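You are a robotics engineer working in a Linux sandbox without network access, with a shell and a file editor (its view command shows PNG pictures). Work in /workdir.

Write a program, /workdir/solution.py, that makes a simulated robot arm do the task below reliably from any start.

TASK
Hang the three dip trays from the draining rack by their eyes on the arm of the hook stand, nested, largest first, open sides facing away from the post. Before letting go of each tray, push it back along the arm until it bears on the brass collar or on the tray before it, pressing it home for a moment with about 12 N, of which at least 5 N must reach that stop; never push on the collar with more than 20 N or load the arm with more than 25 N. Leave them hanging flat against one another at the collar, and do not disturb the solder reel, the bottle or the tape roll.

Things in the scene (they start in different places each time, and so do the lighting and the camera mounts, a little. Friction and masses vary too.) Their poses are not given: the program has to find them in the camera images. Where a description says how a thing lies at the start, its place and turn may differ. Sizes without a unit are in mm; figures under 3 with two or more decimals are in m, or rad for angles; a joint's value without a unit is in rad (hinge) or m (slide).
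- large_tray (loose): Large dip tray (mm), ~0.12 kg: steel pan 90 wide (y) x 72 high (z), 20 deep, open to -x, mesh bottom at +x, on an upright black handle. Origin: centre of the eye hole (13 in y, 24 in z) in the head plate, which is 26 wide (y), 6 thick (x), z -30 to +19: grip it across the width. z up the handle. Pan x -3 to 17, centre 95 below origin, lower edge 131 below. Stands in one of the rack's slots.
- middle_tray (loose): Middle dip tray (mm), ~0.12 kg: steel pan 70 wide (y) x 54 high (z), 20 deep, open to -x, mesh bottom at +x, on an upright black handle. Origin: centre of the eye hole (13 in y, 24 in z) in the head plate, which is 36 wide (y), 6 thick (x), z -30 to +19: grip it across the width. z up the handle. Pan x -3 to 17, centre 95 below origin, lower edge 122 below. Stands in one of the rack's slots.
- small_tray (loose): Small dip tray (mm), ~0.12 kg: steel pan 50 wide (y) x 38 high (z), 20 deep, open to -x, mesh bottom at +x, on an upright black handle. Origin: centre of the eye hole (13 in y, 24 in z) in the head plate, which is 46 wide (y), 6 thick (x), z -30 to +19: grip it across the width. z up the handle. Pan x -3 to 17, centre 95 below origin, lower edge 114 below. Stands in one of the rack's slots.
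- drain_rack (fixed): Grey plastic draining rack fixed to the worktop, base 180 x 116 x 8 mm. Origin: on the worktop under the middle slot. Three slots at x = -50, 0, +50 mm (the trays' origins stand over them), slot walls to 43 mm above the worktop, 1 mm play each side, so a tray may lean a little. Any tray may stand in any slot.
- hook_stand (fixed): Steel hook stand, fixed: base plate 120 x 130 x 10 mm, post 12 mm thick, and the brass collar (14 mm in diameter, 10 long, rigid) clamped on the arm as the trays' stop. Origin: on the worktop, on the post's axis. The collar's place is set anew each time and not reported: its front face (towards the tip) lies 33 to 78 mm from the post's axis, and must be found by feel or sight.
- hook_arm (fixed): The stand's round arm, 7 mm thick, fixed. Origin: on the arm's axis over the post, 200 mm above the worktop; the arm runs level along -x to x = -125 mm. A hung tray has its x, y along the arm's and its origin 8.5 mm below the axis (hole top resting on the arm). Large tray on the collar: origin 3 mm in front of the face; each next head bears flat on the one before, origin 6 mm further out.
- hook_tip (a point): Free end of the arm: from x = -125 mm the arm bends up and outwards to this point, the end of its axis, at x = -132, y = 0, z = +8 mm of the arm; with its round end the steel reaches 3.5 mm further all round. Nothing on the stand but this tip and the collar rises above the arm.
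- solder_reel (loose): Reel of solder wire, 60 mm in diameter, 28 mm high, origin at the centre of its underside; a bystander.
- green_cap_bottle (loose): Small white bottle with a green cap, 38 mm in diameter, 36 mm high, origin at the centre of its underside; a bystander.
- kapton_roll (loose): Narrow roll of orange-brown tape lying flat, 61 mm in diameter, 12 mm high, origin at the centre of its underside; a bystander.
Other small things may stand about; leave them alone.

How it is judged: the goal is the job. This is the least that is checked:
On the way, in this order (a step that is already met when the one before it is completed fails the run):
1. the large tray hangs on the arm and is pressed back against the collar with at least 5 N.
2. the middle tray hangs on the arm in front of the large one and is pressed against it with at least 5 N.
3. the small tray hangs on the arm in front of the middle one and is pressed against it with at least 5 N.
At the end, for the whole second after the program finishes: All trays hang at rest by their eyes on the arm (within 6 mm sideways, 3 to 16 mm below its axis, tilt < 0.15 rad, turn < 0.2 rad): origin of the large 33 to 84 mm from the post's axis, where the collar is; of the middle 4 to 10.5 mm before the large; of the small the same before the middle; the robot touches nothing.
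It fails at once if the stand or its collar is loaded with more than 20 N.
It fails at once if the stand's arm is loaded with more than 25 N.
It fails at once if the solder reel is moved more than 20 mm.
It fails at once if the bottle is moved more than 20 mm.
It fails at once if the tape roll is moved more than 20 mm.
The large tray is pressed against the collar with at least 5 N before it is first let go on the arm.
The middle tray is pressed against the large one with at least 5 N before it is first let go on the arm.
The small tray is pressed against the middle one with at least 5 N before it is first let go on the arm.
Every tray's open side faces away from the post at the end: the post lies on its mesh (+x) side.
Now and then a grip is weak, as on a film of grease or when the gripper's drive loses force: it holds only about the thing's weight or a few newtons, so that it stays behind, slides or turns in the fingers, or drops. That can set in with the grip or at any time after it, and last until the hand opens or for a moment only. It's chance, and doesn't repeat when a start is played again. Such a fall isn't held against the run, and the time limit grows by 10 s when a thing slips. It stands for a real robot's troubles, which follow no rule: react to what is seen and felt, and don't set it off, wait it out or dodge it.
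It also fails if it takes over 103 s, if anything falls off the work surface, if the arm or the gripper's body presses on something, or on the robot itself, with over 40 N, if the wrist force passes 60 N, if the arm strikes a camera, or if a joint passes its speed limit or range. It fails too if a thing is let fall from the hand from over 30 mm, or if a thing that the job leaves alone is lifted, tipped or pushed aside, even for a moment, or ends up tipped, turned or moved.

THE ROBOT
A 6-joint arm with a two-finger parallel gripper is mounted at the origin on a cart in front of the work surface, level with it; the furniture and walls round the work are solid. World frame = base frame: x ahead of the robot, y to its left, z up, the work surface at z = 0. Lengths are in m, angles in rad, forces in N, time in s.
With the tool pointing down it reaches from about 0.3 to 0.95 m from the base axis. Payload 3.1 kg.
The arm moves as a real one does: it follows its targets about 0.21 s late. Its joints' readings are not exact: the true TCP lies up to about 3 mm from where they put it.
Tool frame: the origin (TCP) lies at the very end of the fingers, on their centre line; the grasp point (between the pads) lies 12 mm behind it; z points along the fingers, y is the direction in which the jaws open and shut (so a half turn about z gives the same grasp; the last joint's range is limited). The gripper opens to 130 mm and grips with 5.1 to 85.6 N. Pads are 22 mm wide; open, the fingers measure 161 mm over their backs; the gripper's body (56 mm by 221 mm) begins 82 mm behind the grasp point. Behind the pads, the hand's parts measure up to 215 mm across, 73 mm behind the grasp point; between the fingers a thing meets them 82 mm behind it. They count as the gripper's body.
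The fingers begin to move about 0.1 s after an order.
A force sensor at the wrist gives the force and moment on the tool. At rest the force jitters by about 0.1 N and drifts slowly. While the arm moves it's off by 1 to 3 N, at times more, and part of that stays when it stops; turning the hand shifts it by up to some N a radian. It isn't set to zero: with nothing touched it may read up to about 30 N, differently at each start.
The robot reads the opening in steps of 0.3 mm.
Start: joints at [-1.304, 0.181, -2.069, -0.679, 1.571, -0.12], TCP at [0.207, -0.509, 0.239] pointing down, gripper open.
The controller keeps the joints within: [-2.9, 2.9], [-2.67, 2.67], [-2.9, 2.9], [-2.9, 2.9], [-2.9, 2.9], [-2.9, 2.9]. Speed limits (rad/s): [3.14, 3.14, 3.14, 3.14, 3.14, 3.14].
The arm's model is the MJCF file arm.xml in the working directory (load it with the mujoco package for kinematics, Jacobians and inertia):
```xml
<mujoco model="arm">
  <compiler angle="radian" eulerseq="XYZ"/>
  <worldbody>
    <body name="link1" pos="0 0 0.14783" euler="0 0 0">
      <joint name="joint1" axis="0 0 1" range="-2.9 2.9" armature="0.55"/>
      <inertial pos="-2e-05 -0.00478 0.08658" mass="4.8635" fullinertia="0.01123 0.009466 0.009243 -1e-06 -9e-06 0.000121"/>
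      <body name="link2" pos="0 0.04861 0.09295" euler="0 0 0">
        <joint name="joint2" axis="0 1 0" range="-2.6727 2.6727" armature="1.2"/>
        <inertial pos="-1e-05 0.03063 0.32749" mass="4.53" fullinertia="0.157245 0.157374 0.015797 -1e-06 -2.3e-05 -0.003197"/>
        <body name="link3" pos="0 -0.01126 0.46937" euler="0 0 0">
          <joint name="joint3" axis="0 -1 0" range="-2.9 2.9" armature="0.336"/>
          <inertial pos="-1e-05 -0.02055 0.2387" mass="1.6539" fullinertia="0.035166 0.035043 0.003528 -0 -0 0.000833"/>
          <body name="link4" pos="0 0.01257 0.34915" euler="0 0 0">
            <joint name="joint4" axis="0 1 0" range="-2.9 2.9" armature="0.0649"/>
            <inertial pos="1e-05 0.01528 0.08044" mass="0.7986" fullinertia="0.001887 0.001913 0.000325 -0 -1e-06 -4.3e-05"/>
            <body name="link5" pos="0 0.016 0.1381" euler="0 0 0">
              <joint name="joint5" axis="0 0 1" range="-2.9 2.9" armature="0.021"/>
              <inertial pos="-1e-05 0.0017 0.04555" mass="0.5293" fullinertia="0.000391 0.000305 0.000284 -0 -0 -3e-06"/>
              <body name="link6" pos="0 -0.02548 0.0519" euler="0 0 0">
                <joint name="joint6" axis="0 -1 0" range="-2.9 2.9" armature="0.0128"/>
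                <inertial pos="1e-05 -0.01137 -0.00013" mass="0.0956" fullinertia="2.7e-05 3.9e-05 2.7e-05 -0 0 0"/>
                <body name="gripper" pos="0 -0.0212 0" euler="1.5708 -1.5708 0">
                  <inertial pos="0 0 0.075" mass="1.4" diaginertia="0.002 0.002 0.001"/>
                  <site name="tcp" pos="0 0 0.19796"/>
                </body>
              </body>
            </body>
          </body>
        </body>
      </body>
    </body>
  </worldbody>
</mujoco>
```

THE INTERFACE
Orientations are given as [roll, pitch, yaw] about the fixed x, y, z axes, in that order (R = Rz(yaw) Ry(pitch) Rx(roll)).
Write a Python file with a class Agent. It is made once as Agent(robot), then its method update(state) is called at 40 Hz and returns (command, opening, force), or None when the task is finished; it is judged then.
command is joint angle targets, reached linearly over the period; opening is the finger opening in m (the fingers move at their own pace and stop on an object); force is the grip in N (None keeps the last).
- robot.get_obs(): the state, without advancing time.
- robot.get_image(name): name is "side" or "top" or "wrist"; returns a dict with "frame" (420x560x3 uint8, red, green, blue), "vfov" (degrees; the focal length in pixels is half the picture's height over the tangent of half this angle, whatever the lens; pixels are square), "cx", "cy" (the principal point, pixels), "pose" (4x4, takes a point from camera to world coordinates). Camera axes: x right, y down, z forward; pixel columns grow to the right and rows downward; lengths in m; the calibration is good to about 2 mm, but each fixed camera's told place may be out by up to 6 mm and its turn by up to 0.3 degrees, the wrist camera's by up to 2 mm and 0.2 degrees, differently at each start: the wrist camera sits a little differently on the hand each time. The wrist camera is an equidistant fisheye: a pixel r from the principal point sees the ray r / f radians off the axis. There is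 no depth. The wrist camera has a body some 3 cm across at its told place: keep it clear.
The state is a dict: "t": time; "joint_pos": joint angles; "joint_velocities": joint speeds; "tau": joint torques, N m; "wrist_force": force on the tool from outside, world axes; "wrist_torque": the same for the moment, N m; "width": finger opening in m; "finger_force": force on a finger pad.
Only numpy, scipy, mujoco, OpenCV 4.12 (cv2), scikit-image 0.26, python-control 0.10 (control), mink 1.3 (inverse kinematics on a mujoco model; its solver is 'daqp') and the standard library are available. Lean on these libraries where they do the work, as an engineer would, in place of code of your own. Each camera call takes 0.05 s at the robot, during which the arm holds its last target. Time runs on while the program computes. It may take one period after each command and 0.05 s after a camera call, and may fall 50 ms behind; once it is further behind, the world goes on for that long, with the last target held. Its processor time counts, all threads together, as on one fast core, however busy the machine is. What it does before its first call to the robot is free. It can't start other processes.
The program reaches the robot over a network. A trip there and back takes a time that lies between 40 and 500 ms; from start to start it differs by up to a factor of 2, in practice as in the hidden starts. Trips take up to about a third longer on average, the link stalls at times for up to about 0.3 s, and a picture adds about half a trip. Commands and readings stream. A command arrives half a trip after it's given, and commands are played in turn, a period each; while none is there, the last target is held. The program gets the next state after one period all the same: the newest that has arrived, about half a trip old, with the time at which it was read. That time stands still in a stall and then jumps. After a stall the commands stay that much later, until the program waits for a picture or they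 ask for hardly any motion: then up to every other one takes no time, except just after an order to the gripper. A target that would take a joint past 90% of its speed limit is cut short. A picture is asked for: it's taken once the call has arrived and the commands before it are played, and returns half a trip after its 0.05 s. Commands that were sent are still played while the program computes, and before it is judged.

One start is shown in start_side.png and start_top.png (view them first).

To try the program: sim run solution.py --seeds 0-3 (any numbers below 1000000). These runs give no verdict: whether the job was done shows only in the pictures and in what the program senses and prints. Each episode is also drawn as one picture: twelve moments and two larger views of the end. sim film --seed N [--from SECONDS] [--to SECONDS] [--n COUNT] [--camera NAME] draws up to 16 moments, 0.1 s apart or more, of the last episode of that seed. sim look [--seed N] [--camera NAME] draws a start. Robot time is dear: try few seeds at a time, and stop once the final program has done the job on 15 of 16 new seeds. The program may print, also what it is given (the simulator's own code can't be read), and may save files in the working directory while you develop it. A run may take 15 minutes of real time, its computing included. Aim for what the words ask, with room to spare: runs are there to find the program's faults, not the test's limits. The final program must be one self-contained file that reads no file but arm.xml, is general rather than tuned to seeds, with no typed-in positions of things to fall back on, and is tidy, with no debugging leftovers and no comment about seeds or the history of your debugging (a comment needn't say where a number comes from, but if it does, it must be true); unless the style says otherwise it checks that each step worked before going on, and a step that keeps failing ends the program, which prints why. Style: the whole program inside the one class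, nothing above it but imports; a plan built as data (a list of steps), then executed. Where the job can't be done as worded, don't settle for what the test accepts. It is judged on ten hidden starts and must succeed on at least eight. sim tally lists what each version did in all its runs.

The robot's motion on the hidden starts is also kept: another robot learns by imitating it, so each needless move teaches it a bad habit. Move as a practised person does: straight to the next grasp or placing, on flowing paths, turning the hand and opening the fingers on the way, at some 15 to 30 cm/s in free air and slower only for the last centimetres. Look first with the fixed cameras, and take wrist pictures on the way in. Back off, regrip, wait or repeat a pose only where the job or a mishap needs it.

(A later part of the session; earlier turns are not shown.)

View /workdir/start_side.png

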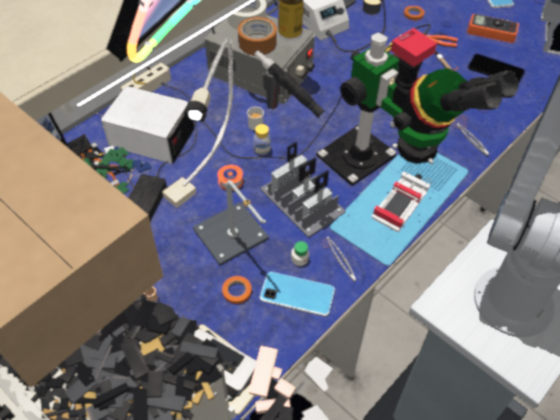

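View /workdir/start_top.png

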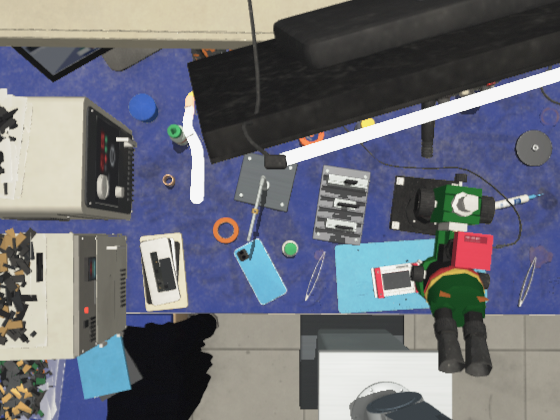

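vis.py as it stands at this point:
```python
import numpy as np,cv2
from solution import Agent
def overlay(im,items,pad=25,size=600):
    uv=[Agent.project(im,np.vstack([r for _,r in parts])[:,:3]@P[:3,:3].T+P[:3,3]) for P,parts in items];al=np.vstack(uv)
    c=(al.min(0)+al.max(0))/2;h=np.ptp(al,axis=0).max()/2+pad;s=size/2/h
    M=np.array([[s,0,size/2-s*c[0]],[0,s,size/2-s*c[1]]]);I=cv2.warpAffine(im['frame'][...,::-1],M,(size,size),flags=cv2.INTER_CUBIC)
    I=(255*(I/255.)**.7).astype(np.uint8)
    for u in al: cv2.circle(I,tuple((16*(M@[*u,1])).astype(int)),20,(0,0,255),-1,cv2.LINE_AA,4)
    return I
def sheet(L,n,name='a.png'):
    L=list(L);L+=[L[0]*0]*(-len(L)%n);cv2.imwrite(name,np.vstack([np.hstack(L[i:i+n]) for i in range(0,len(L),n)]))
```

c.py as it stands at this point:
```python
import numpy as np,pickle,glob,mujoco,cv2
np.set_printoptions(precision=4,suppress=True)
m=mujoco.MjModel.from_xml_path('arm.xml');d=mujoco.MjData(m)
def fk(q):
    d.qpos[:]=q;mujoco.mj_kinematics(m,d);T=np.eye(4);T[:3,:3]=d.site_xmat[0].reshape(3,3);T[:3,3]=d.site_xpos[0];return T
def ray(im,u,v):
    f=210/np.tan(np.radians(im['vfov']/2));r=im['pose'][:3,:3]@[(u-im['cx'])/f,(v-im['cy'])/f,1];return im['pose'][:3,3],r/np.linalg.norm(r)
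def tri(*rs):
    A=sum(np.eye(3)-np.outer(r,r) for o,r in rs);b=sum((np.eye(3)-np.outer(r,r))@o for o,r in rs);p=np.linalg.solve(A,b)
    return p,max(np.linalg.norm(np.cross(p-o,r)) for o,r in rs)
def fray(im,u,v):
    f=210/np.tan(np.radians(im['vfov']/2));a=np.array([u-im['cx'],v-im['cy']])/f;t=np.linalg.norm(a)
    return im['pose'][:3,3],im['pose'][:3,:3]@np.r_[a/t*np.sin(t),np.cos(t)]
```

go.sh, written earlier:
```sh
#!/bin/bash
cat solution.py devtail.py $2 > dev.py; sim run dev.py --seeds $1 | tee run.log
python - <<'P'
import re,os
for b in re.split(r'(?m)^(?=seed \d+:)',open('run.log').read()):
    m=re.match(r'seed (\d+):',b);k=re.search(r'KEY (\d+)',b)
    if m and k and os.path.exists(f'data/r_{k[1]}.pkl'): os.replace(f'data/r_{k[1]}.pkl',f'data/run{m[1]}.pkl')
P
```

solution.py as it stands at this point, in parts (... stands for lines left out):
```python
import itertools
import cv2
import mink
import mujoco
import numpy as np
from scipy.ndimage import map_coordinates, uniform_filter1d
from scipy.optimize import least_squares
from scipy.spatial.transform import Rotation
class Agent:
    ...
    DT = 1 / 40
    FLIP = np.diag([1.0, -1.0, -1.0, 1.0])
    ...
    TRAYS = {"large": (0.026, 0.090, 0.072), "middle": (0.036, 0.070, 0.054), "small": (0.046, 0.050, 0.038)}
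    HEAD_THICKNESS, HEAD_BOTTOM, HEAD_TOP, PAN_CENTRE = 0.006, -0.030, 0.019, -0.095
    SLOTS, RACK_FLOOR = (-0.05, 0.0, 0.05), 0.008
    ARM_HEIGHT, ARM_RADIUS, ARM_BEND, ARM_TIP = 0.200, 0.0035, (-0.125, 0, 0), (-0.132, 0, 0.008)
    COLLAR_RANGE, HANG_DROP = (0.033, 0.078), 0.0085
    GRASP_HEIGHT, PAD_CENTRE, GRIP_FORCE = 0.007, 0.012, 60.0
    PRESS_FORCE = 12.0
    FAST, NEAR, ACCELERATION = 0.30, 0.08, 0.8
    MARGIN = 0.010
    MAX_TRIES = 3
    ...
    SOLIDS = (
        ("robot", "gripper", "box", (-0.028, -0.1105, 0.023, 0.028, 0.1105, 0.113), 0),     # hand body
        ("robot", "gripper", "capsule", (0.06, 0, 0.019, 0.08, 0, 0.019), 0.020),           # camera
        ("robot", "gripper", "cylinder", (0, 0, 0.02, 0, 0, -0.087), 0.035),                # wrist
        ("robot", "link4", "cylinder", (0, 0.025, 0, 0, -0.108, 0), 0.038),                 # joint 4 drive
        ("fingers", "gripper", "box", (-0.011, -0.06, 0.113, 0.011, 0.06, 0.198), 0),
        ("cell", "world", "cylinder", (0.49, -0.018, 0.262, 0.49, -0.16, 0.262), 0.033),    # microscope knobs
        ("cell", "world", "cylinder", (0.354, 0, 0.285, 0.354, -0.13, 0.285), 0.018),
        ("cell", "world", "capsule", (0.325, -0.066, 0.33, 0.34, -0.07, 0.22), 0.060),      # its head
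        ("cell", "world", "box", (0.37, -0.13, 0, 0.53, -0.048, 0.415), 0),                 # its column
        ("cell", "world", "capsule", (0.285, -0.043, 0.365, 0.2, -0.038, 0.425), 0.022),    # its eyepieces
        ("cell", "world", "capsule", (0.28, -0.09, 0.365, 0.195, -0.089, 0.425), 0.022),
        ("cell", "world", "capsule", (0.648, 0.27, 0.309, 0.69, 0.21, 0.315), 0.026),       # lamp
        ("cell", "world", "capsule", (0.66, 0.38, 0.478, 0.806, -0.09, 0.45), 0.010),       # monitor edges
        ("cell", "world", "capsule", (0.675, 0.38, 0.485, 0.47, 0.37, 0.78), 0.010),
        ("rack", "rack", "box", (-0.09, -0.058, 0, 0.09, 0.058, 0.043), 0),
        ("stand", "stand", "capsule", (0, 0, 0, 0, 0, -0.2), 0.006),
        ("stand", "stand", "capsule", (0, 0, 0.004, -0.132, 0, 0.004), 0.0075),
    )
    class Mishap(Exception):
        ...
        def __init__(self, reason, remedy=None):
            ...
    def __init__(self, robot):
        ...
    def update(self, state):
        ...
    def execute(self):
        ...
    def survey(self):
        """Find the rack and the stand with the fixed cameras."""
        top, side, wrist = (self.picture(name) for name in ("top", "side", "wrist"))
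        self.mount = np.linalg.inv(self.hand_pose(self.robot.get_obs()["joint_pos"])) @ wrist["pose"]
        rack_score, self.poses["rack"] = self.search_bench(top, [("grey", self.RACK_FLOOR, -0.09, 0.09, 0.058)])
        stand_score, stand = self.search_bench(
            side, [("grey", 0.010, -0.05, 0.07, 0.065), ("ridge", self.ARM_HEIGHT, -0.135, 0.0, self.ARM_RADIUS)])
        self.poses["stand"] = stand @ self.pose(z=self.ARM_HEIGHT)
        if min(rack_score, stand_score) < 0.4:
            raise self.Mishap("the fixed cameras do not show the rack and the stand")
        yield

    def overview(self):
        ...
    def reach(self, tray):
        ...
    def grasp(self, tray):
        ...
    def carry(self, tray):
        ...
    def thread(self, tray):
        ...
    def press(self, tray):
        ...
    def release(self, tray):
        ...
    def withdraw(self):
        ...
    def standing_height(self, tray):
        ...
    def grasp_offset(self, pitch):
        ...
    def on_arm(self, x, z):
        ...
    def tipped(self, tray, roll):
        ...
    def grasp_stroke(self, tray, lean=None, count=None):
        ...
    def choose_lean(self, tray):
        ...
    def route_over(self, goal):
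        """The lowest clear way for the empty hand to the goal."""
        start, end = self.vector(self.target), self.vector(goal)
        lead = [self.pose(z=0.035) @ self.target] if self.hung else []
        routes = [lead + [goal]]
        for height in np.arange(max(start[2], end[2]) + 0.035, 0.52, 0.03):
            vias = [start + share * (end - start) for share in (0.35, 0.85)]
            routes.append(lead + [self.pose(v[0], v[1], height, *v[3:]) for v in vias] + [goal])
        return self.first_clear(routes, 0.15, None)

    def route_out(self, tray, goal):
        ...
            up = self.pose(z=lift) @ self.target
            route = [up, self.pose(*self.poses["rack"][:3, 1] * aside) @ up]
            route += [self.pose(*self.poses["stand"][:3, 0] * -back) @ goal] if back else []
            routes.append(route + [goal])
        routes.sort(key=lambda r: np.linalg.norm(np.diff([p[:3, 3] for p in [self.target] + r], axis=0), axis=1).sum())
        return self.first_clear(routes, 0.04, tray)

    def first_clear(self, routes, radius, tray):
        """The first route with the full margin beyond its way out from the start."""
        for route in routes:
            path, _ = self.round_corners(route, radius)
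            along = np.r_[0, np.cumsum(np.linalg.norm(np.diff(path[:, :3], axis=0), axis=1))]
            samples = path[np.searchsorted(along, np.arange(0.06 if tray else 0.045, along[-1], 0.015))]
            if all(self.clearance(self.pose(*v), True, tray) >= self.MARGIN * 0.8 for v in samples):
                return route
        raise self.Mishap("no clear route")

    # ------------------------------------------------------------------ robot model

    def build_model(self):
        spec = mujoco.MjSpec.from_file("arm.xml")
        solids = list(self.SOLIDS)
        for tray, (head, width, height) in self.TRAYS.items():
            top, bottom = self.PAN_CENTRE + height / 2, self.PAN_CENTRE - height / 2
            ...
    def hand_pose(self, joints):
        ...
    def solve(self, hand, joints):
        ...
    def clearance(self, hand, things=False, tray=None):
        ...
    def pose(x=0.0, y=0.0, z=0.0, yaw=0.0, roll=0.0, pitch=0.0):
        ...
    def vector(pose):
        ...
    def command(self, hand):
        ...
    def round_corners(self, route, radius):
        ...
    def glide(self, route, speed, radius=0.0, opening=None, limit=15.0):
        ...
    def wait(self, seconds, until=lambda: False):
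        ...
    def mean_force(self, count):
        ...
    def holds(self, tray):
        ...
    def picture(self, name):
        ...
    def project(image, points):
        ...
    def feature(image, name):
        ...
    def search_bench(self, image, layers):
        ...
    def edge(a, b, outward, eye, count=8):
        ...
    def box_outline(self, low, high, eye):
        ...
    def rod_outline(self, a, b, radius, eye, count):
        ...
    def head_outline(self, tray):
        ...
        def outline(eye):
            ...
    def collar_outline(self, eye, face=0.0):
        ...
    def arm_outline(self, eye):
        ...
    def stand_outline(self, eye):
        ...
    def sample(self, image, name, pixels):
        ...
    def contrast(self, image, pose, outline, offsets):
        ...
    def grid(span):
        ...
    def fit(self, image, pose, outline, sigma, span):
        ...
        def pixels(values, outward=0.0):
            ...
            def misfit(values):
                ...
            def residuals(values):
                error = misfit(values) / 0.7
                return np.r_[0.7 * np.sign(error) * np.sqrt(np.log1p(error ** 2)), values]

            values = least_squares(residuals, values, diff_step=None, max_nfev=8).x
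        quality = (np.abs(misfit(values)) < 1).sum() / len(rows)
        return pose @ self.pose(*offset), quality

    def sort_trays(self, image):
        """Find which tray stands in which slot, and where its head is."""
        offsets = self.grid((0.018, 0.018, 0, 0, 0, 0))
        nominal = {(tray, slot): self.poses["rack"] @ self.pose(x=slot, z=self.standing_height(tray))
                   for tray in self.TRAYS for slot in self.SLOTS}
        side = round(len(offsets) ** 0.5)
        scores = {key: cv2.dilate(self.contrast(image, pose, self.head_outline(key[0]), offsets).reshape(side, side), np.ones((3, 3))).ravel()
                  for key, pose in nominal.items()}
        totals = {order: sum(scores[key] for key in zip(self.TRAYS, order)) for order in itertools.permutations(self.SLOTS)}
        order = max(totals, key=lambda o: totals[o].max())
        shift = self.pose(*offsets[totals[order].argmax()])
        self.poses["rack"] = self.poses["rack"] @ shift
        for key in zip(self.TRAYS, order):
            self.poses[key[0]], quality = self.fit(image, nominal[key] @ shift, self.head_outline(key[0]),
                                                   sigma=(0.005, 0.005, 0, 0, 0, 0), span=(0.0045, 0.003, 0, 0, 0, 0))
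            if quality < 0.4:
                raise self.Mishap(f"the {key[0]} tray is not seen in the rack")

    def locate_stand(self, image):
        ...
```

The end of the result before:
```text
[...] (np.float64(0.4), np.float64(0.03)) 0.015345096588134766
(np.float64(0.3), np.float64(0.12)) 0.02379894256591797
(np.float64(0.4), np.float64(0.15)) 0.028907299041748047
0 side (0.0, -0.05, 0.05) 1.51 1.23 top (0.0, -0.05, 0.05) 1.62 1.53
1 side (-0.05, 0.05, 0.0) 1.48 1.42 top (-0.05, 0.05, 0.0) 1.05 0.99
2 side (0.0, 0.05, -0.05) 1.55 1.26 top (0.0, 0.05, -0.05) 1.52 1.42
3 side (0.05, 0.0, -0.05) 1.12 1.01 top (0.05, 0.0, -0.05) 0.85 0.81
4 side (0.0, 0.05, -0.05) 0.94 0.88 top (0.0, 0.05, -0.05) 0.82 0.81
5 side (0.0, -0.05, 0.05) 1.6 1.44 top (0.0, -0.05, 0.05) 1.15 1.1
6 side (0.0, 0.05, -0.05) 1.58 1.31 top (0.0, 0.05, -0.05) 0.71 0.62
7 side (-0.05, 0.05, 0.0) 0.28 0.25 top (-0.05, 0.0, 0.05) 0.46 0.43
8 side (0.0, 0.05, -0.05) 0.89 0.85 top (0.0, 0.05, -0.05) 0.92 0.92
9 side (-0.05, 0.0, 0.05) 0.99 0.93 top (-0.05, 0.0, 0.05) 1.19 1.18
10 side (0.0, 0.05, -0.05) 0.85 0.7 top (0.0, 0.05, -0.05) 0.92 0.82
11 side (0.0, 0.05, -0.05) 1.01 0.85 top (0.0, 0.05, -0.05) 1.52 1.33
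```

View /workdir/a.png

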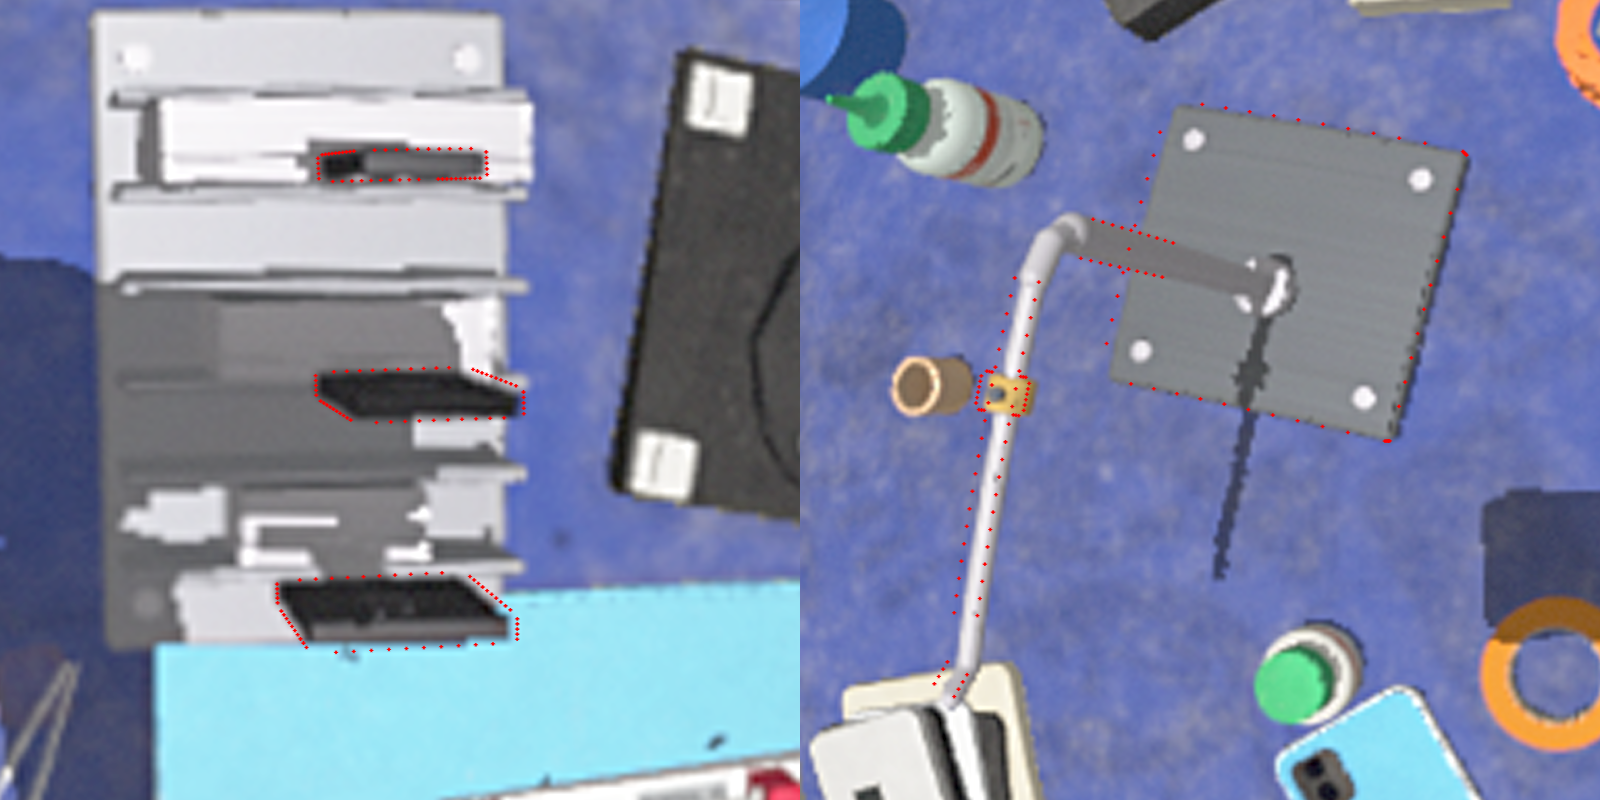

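```bash
cd /workdir; cat > ed.py <<'E'
class Ed:
    def __enter__(s): s.s=open('solution.py').read();return s
    def __call__(s,a,b):
        assert s.s.count(a)==1,(s.s.count(a),a);s.s=s.s.replace(a,b)
    def between(s,a,b,new):
        i=s.s.index(a);j=s.s.index(b,i) if b else len(s.s);s.s=s.s[:i]+new+s.s[j:]
    def __exit__(s,t,*a):
        if t is None: open('solution.py','w').write(s.s)
E
python - <<'E'
from ed import Ed
with Ed() as rep:
    rep.between('    def sort_trays(',None,'''    def slot_pose(self, tray, slot):
        return self.poses["rack"] @ self.pose(x=slot, z=self.standing_height(tray))

    def rate_orders(self, image):
        """For each order of the trays in the slots, how well it fits the picture and at what offset."""
        offsets = self.grid((0.018, 0.018, 0, 0, 0, 0))
        side = round(len(offsets) ** 0.5)
        scores = {}
        for tray, slot in itertools.product(self.TRAYS, self.SLOTS):
            score = self.contrast(image, self.slot_pose(tray, slot), self.head_outline(tray), offsets)
            scores[tray, slot] = cv2.dilate(score.reshape(side, side), np.ones((5, 7))).ravel()
        totals = {order: sum(scores[key] for key in zip(self.TRAYS, order)) for order in itertools.permutations(self.SLOTS)}
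        return {order: (total.max(), offsets[total.argmax()]) for order, total in totals.items()}

    def sort_trays(self, image):
        """Find which tray stands in which slot, and where its head is."""
        ratings = [self.rate_orders(view) for view in (image, self.side_view)]
        order = max(ratings[0], key=lambda o: sum(rating[o][0] for rating in ratings))
        self.poses["rack"] = self.poses["rack"] @ self.pose(*ratings[0][order][1])
        for tray, slot in zip(self.TRAYS, order):
            self.poses[tray], quality = self.fit(image, self.slot_pose(tray, slot), self.head_outline(tray),
                                                 sigma=(0.005, 0.005, 0, 0, 0, 0), span=(0.0045, 0.006, 0, 0, 0, 0))
            if quality < 0.3:
                raise self.Mishap(f"the {tray} tray is not seen in the rack")

    def locate_stand(self, image):
        stand, quality = self.fit(image, self.poses["stand"], self.stand_outline,
                                  sigma=(0.02, 0.02, 0.004, 0.05, 0, 0), span=(0.018, 0.018, 0, 0.03, 0, 0))
        collar, seen = self.fit(image, stand @ self.pose(x=-np.mean(self.COLLAR_RANGE)), self.collar_outline,
                                sigma=(0.03, 0.002, 0, 0, 0, 0), span=(np.ptp(self.COLLAR_RANGE) / 2 + 0.004, 0.003, 0, 0, 0, 0))
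        if min(quality, seen) < 0.4:
            raise self.Mishap("the stand and its collar are not seen")
        self.stop_x = (np.linalg.inv(stand) @ collar)[0, 3] - self.HEAD_THICKNESS / 2
        stand[2, 3] = self.ARM_HEIGHT
        self.poses["stand"] = stand
''')
    rep('''        self.poses["stand"] = stand @ self.pose(z=self.ARM_HEIGHT)
''','''        self.poses["stand"] = stand @ self.pose(z=self.ARM_HEIGHT)
        self.side_view = side
''')
    rep.between('    def first_clear(','        raise self.Mishap("no clear route")','''    def first_clear(self, routes, radius, tray):
        """The first route that is clear beyond its way out from the start. The margin grows
        towards the middle, where the arm is fast and cuts corners."""
        for route in routes:
            path, _ = self.round_corners(route, radius)
            along = np.r_[0, np.cumsum(np.linalg.norm(np.diff(path[:, :3], axis=0), axis=1))]
            stations = np.arange(0.06 if tray else 0.045, along[-1], 0.015)
            margins = np.clip(0.1 * np.minimum(stations, along[-1] - stations), 0.8 * self.MARGIN, 0.028)
            if all(self.clearance(self.pose(*vector), True, tray) >= margin
                   for vector, margin in zip(path[np.searchsorted(along, stations)], margins)):
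                return route
''')
    rep('0.035, 0.52, 0.03)','0.035, 0.54, 0.03)')
E
cat > show.py <<'E'
import sys,pickle
from vis import *
from c import fk
import matplotlib;matplotlib.use('Agg');import matplotlib.pyplot as P
D=pickle.load(open(f'data/run{sys.argv[1]}.pkl','rb'))
sheet([overlay(D['ims'][i],[(f,parts)],20,400) for i,p,f,parts,q in D['fits']],5)
L=D['log'];t=np.array([l['t'] for l in L]);S=D['poses']['stand'];R=S[:3,:3]
F=(np.array([l['wrist_force'] for l in L])-L[0]['wrist_force'])@R
p=(np.array([fk(l['joint_pos'])[:3,3] for l in L])-S[:3,3])@R*1e3;x=(np.array([l['target'][:3,3] for l in L])-S[:3,3])@R*1e3
cur=np.array([l['cur'] for l in L]);f=P.figure(figsize=(19,12));a=f.add_subplot(4,1,1);a.plot(t,F);a.plot(t,[l['finger_force']/6 for l in L],'k',t,[l['width']*100 for l in L],'m');a.grid()
for i in range(len(L)):
    if i==0 or cur[i]!=cur[i-1]:a.axvline(t[i],c='y');a.text(t[i],-12,cur[i],rotation=90)
st=[i for i in range(1,len(L)) if cur[i]=='press' and cur[i-1]!='press']
for k,i in enumerate(st[:3]):
    j=i
    while j<len(L) and cur[j] in('press','release'):j+=1
    s=slice(i,min(j+15,len(L)));a=f.add_subplot(4,3,4+k);a.plot(t[s],F[s]-F[i+22]);a.grid()
    a=f.add_subplot(4,3,7+k);s=slice(i+10,j);a.plot(t[s],p[s]-x[i]);a.set_prop_cycle(None);a.plot(t[s],x[s]-x[i],'--');a.grid()
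    a=f.add_subplot(4,3,10+k);a.plot(p[s,0]-x[i,0],F[i+22,0]-F[s,0],'.-');a.plot(x[s,0]-x[i,0],F[i+22,0]-F[s,0],'.-');a.grid()
f.tight_layout();P.savefig('b.png')
E
./go.sh 9 && python show.py 9
```

```text
seed 9: ran (24.38 s, 0.38 s of it while the program computed)
  peaks (forces smoothed over 0.04 s; joint_speed as a share of its limit): {'wrist_N': 11.43, 'joint_speed': 0.28}
  printed:
    0.0 survey 
    KEY 1661178643
         cpu 0.23 survey
    0.7 overview 
         fit q=0.98 d(mm) [3.5 4.8 0. ] [-0.  0.  0.] 12ms
         fit q=0.98 d(mm) [3.6 0.1 0. ] [-0.  0.  0.] 8ms
         fit q=1.00 d(mm) [3.6 4.2 0. ] [-0.  0.  0.] 8ms
         fit q=0.69 d(mm) [ 13.  -14.5  -4.6] [-0.057  0.     0.   ] 52ms
         fit q=1.00 d(mm) [17.7  0.3  0. ] [-0.  0.  0.] 8ms
    4.5 reach large 
         cpu 0.21 reach
         fit q=0.95 d(mm) [ 0.5 -0.6  0. ] [-0.001  0.     0.014] 12ms
    6.0 grasp large [0. 0.]
    7.6 carry large 
         fit q=0.79 d(mm) [-0.7 -1.4 -1.4] [-0.     0.     0.001] 20ms
         fit q=0.92 d(mm) [-0.7 -3.5  0. ] [0.006 0.    0.   ] 12ms
    9.4 thread large 
    12.3 press large -0.0408
    press large: the head did not come to bear
seed 9 drawn, picture: /workdir/pics/film_20_9.png
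1 run
```

View /workdir/a.png

View /workdir/b.png

View /workdir/pics/film_20_9.png

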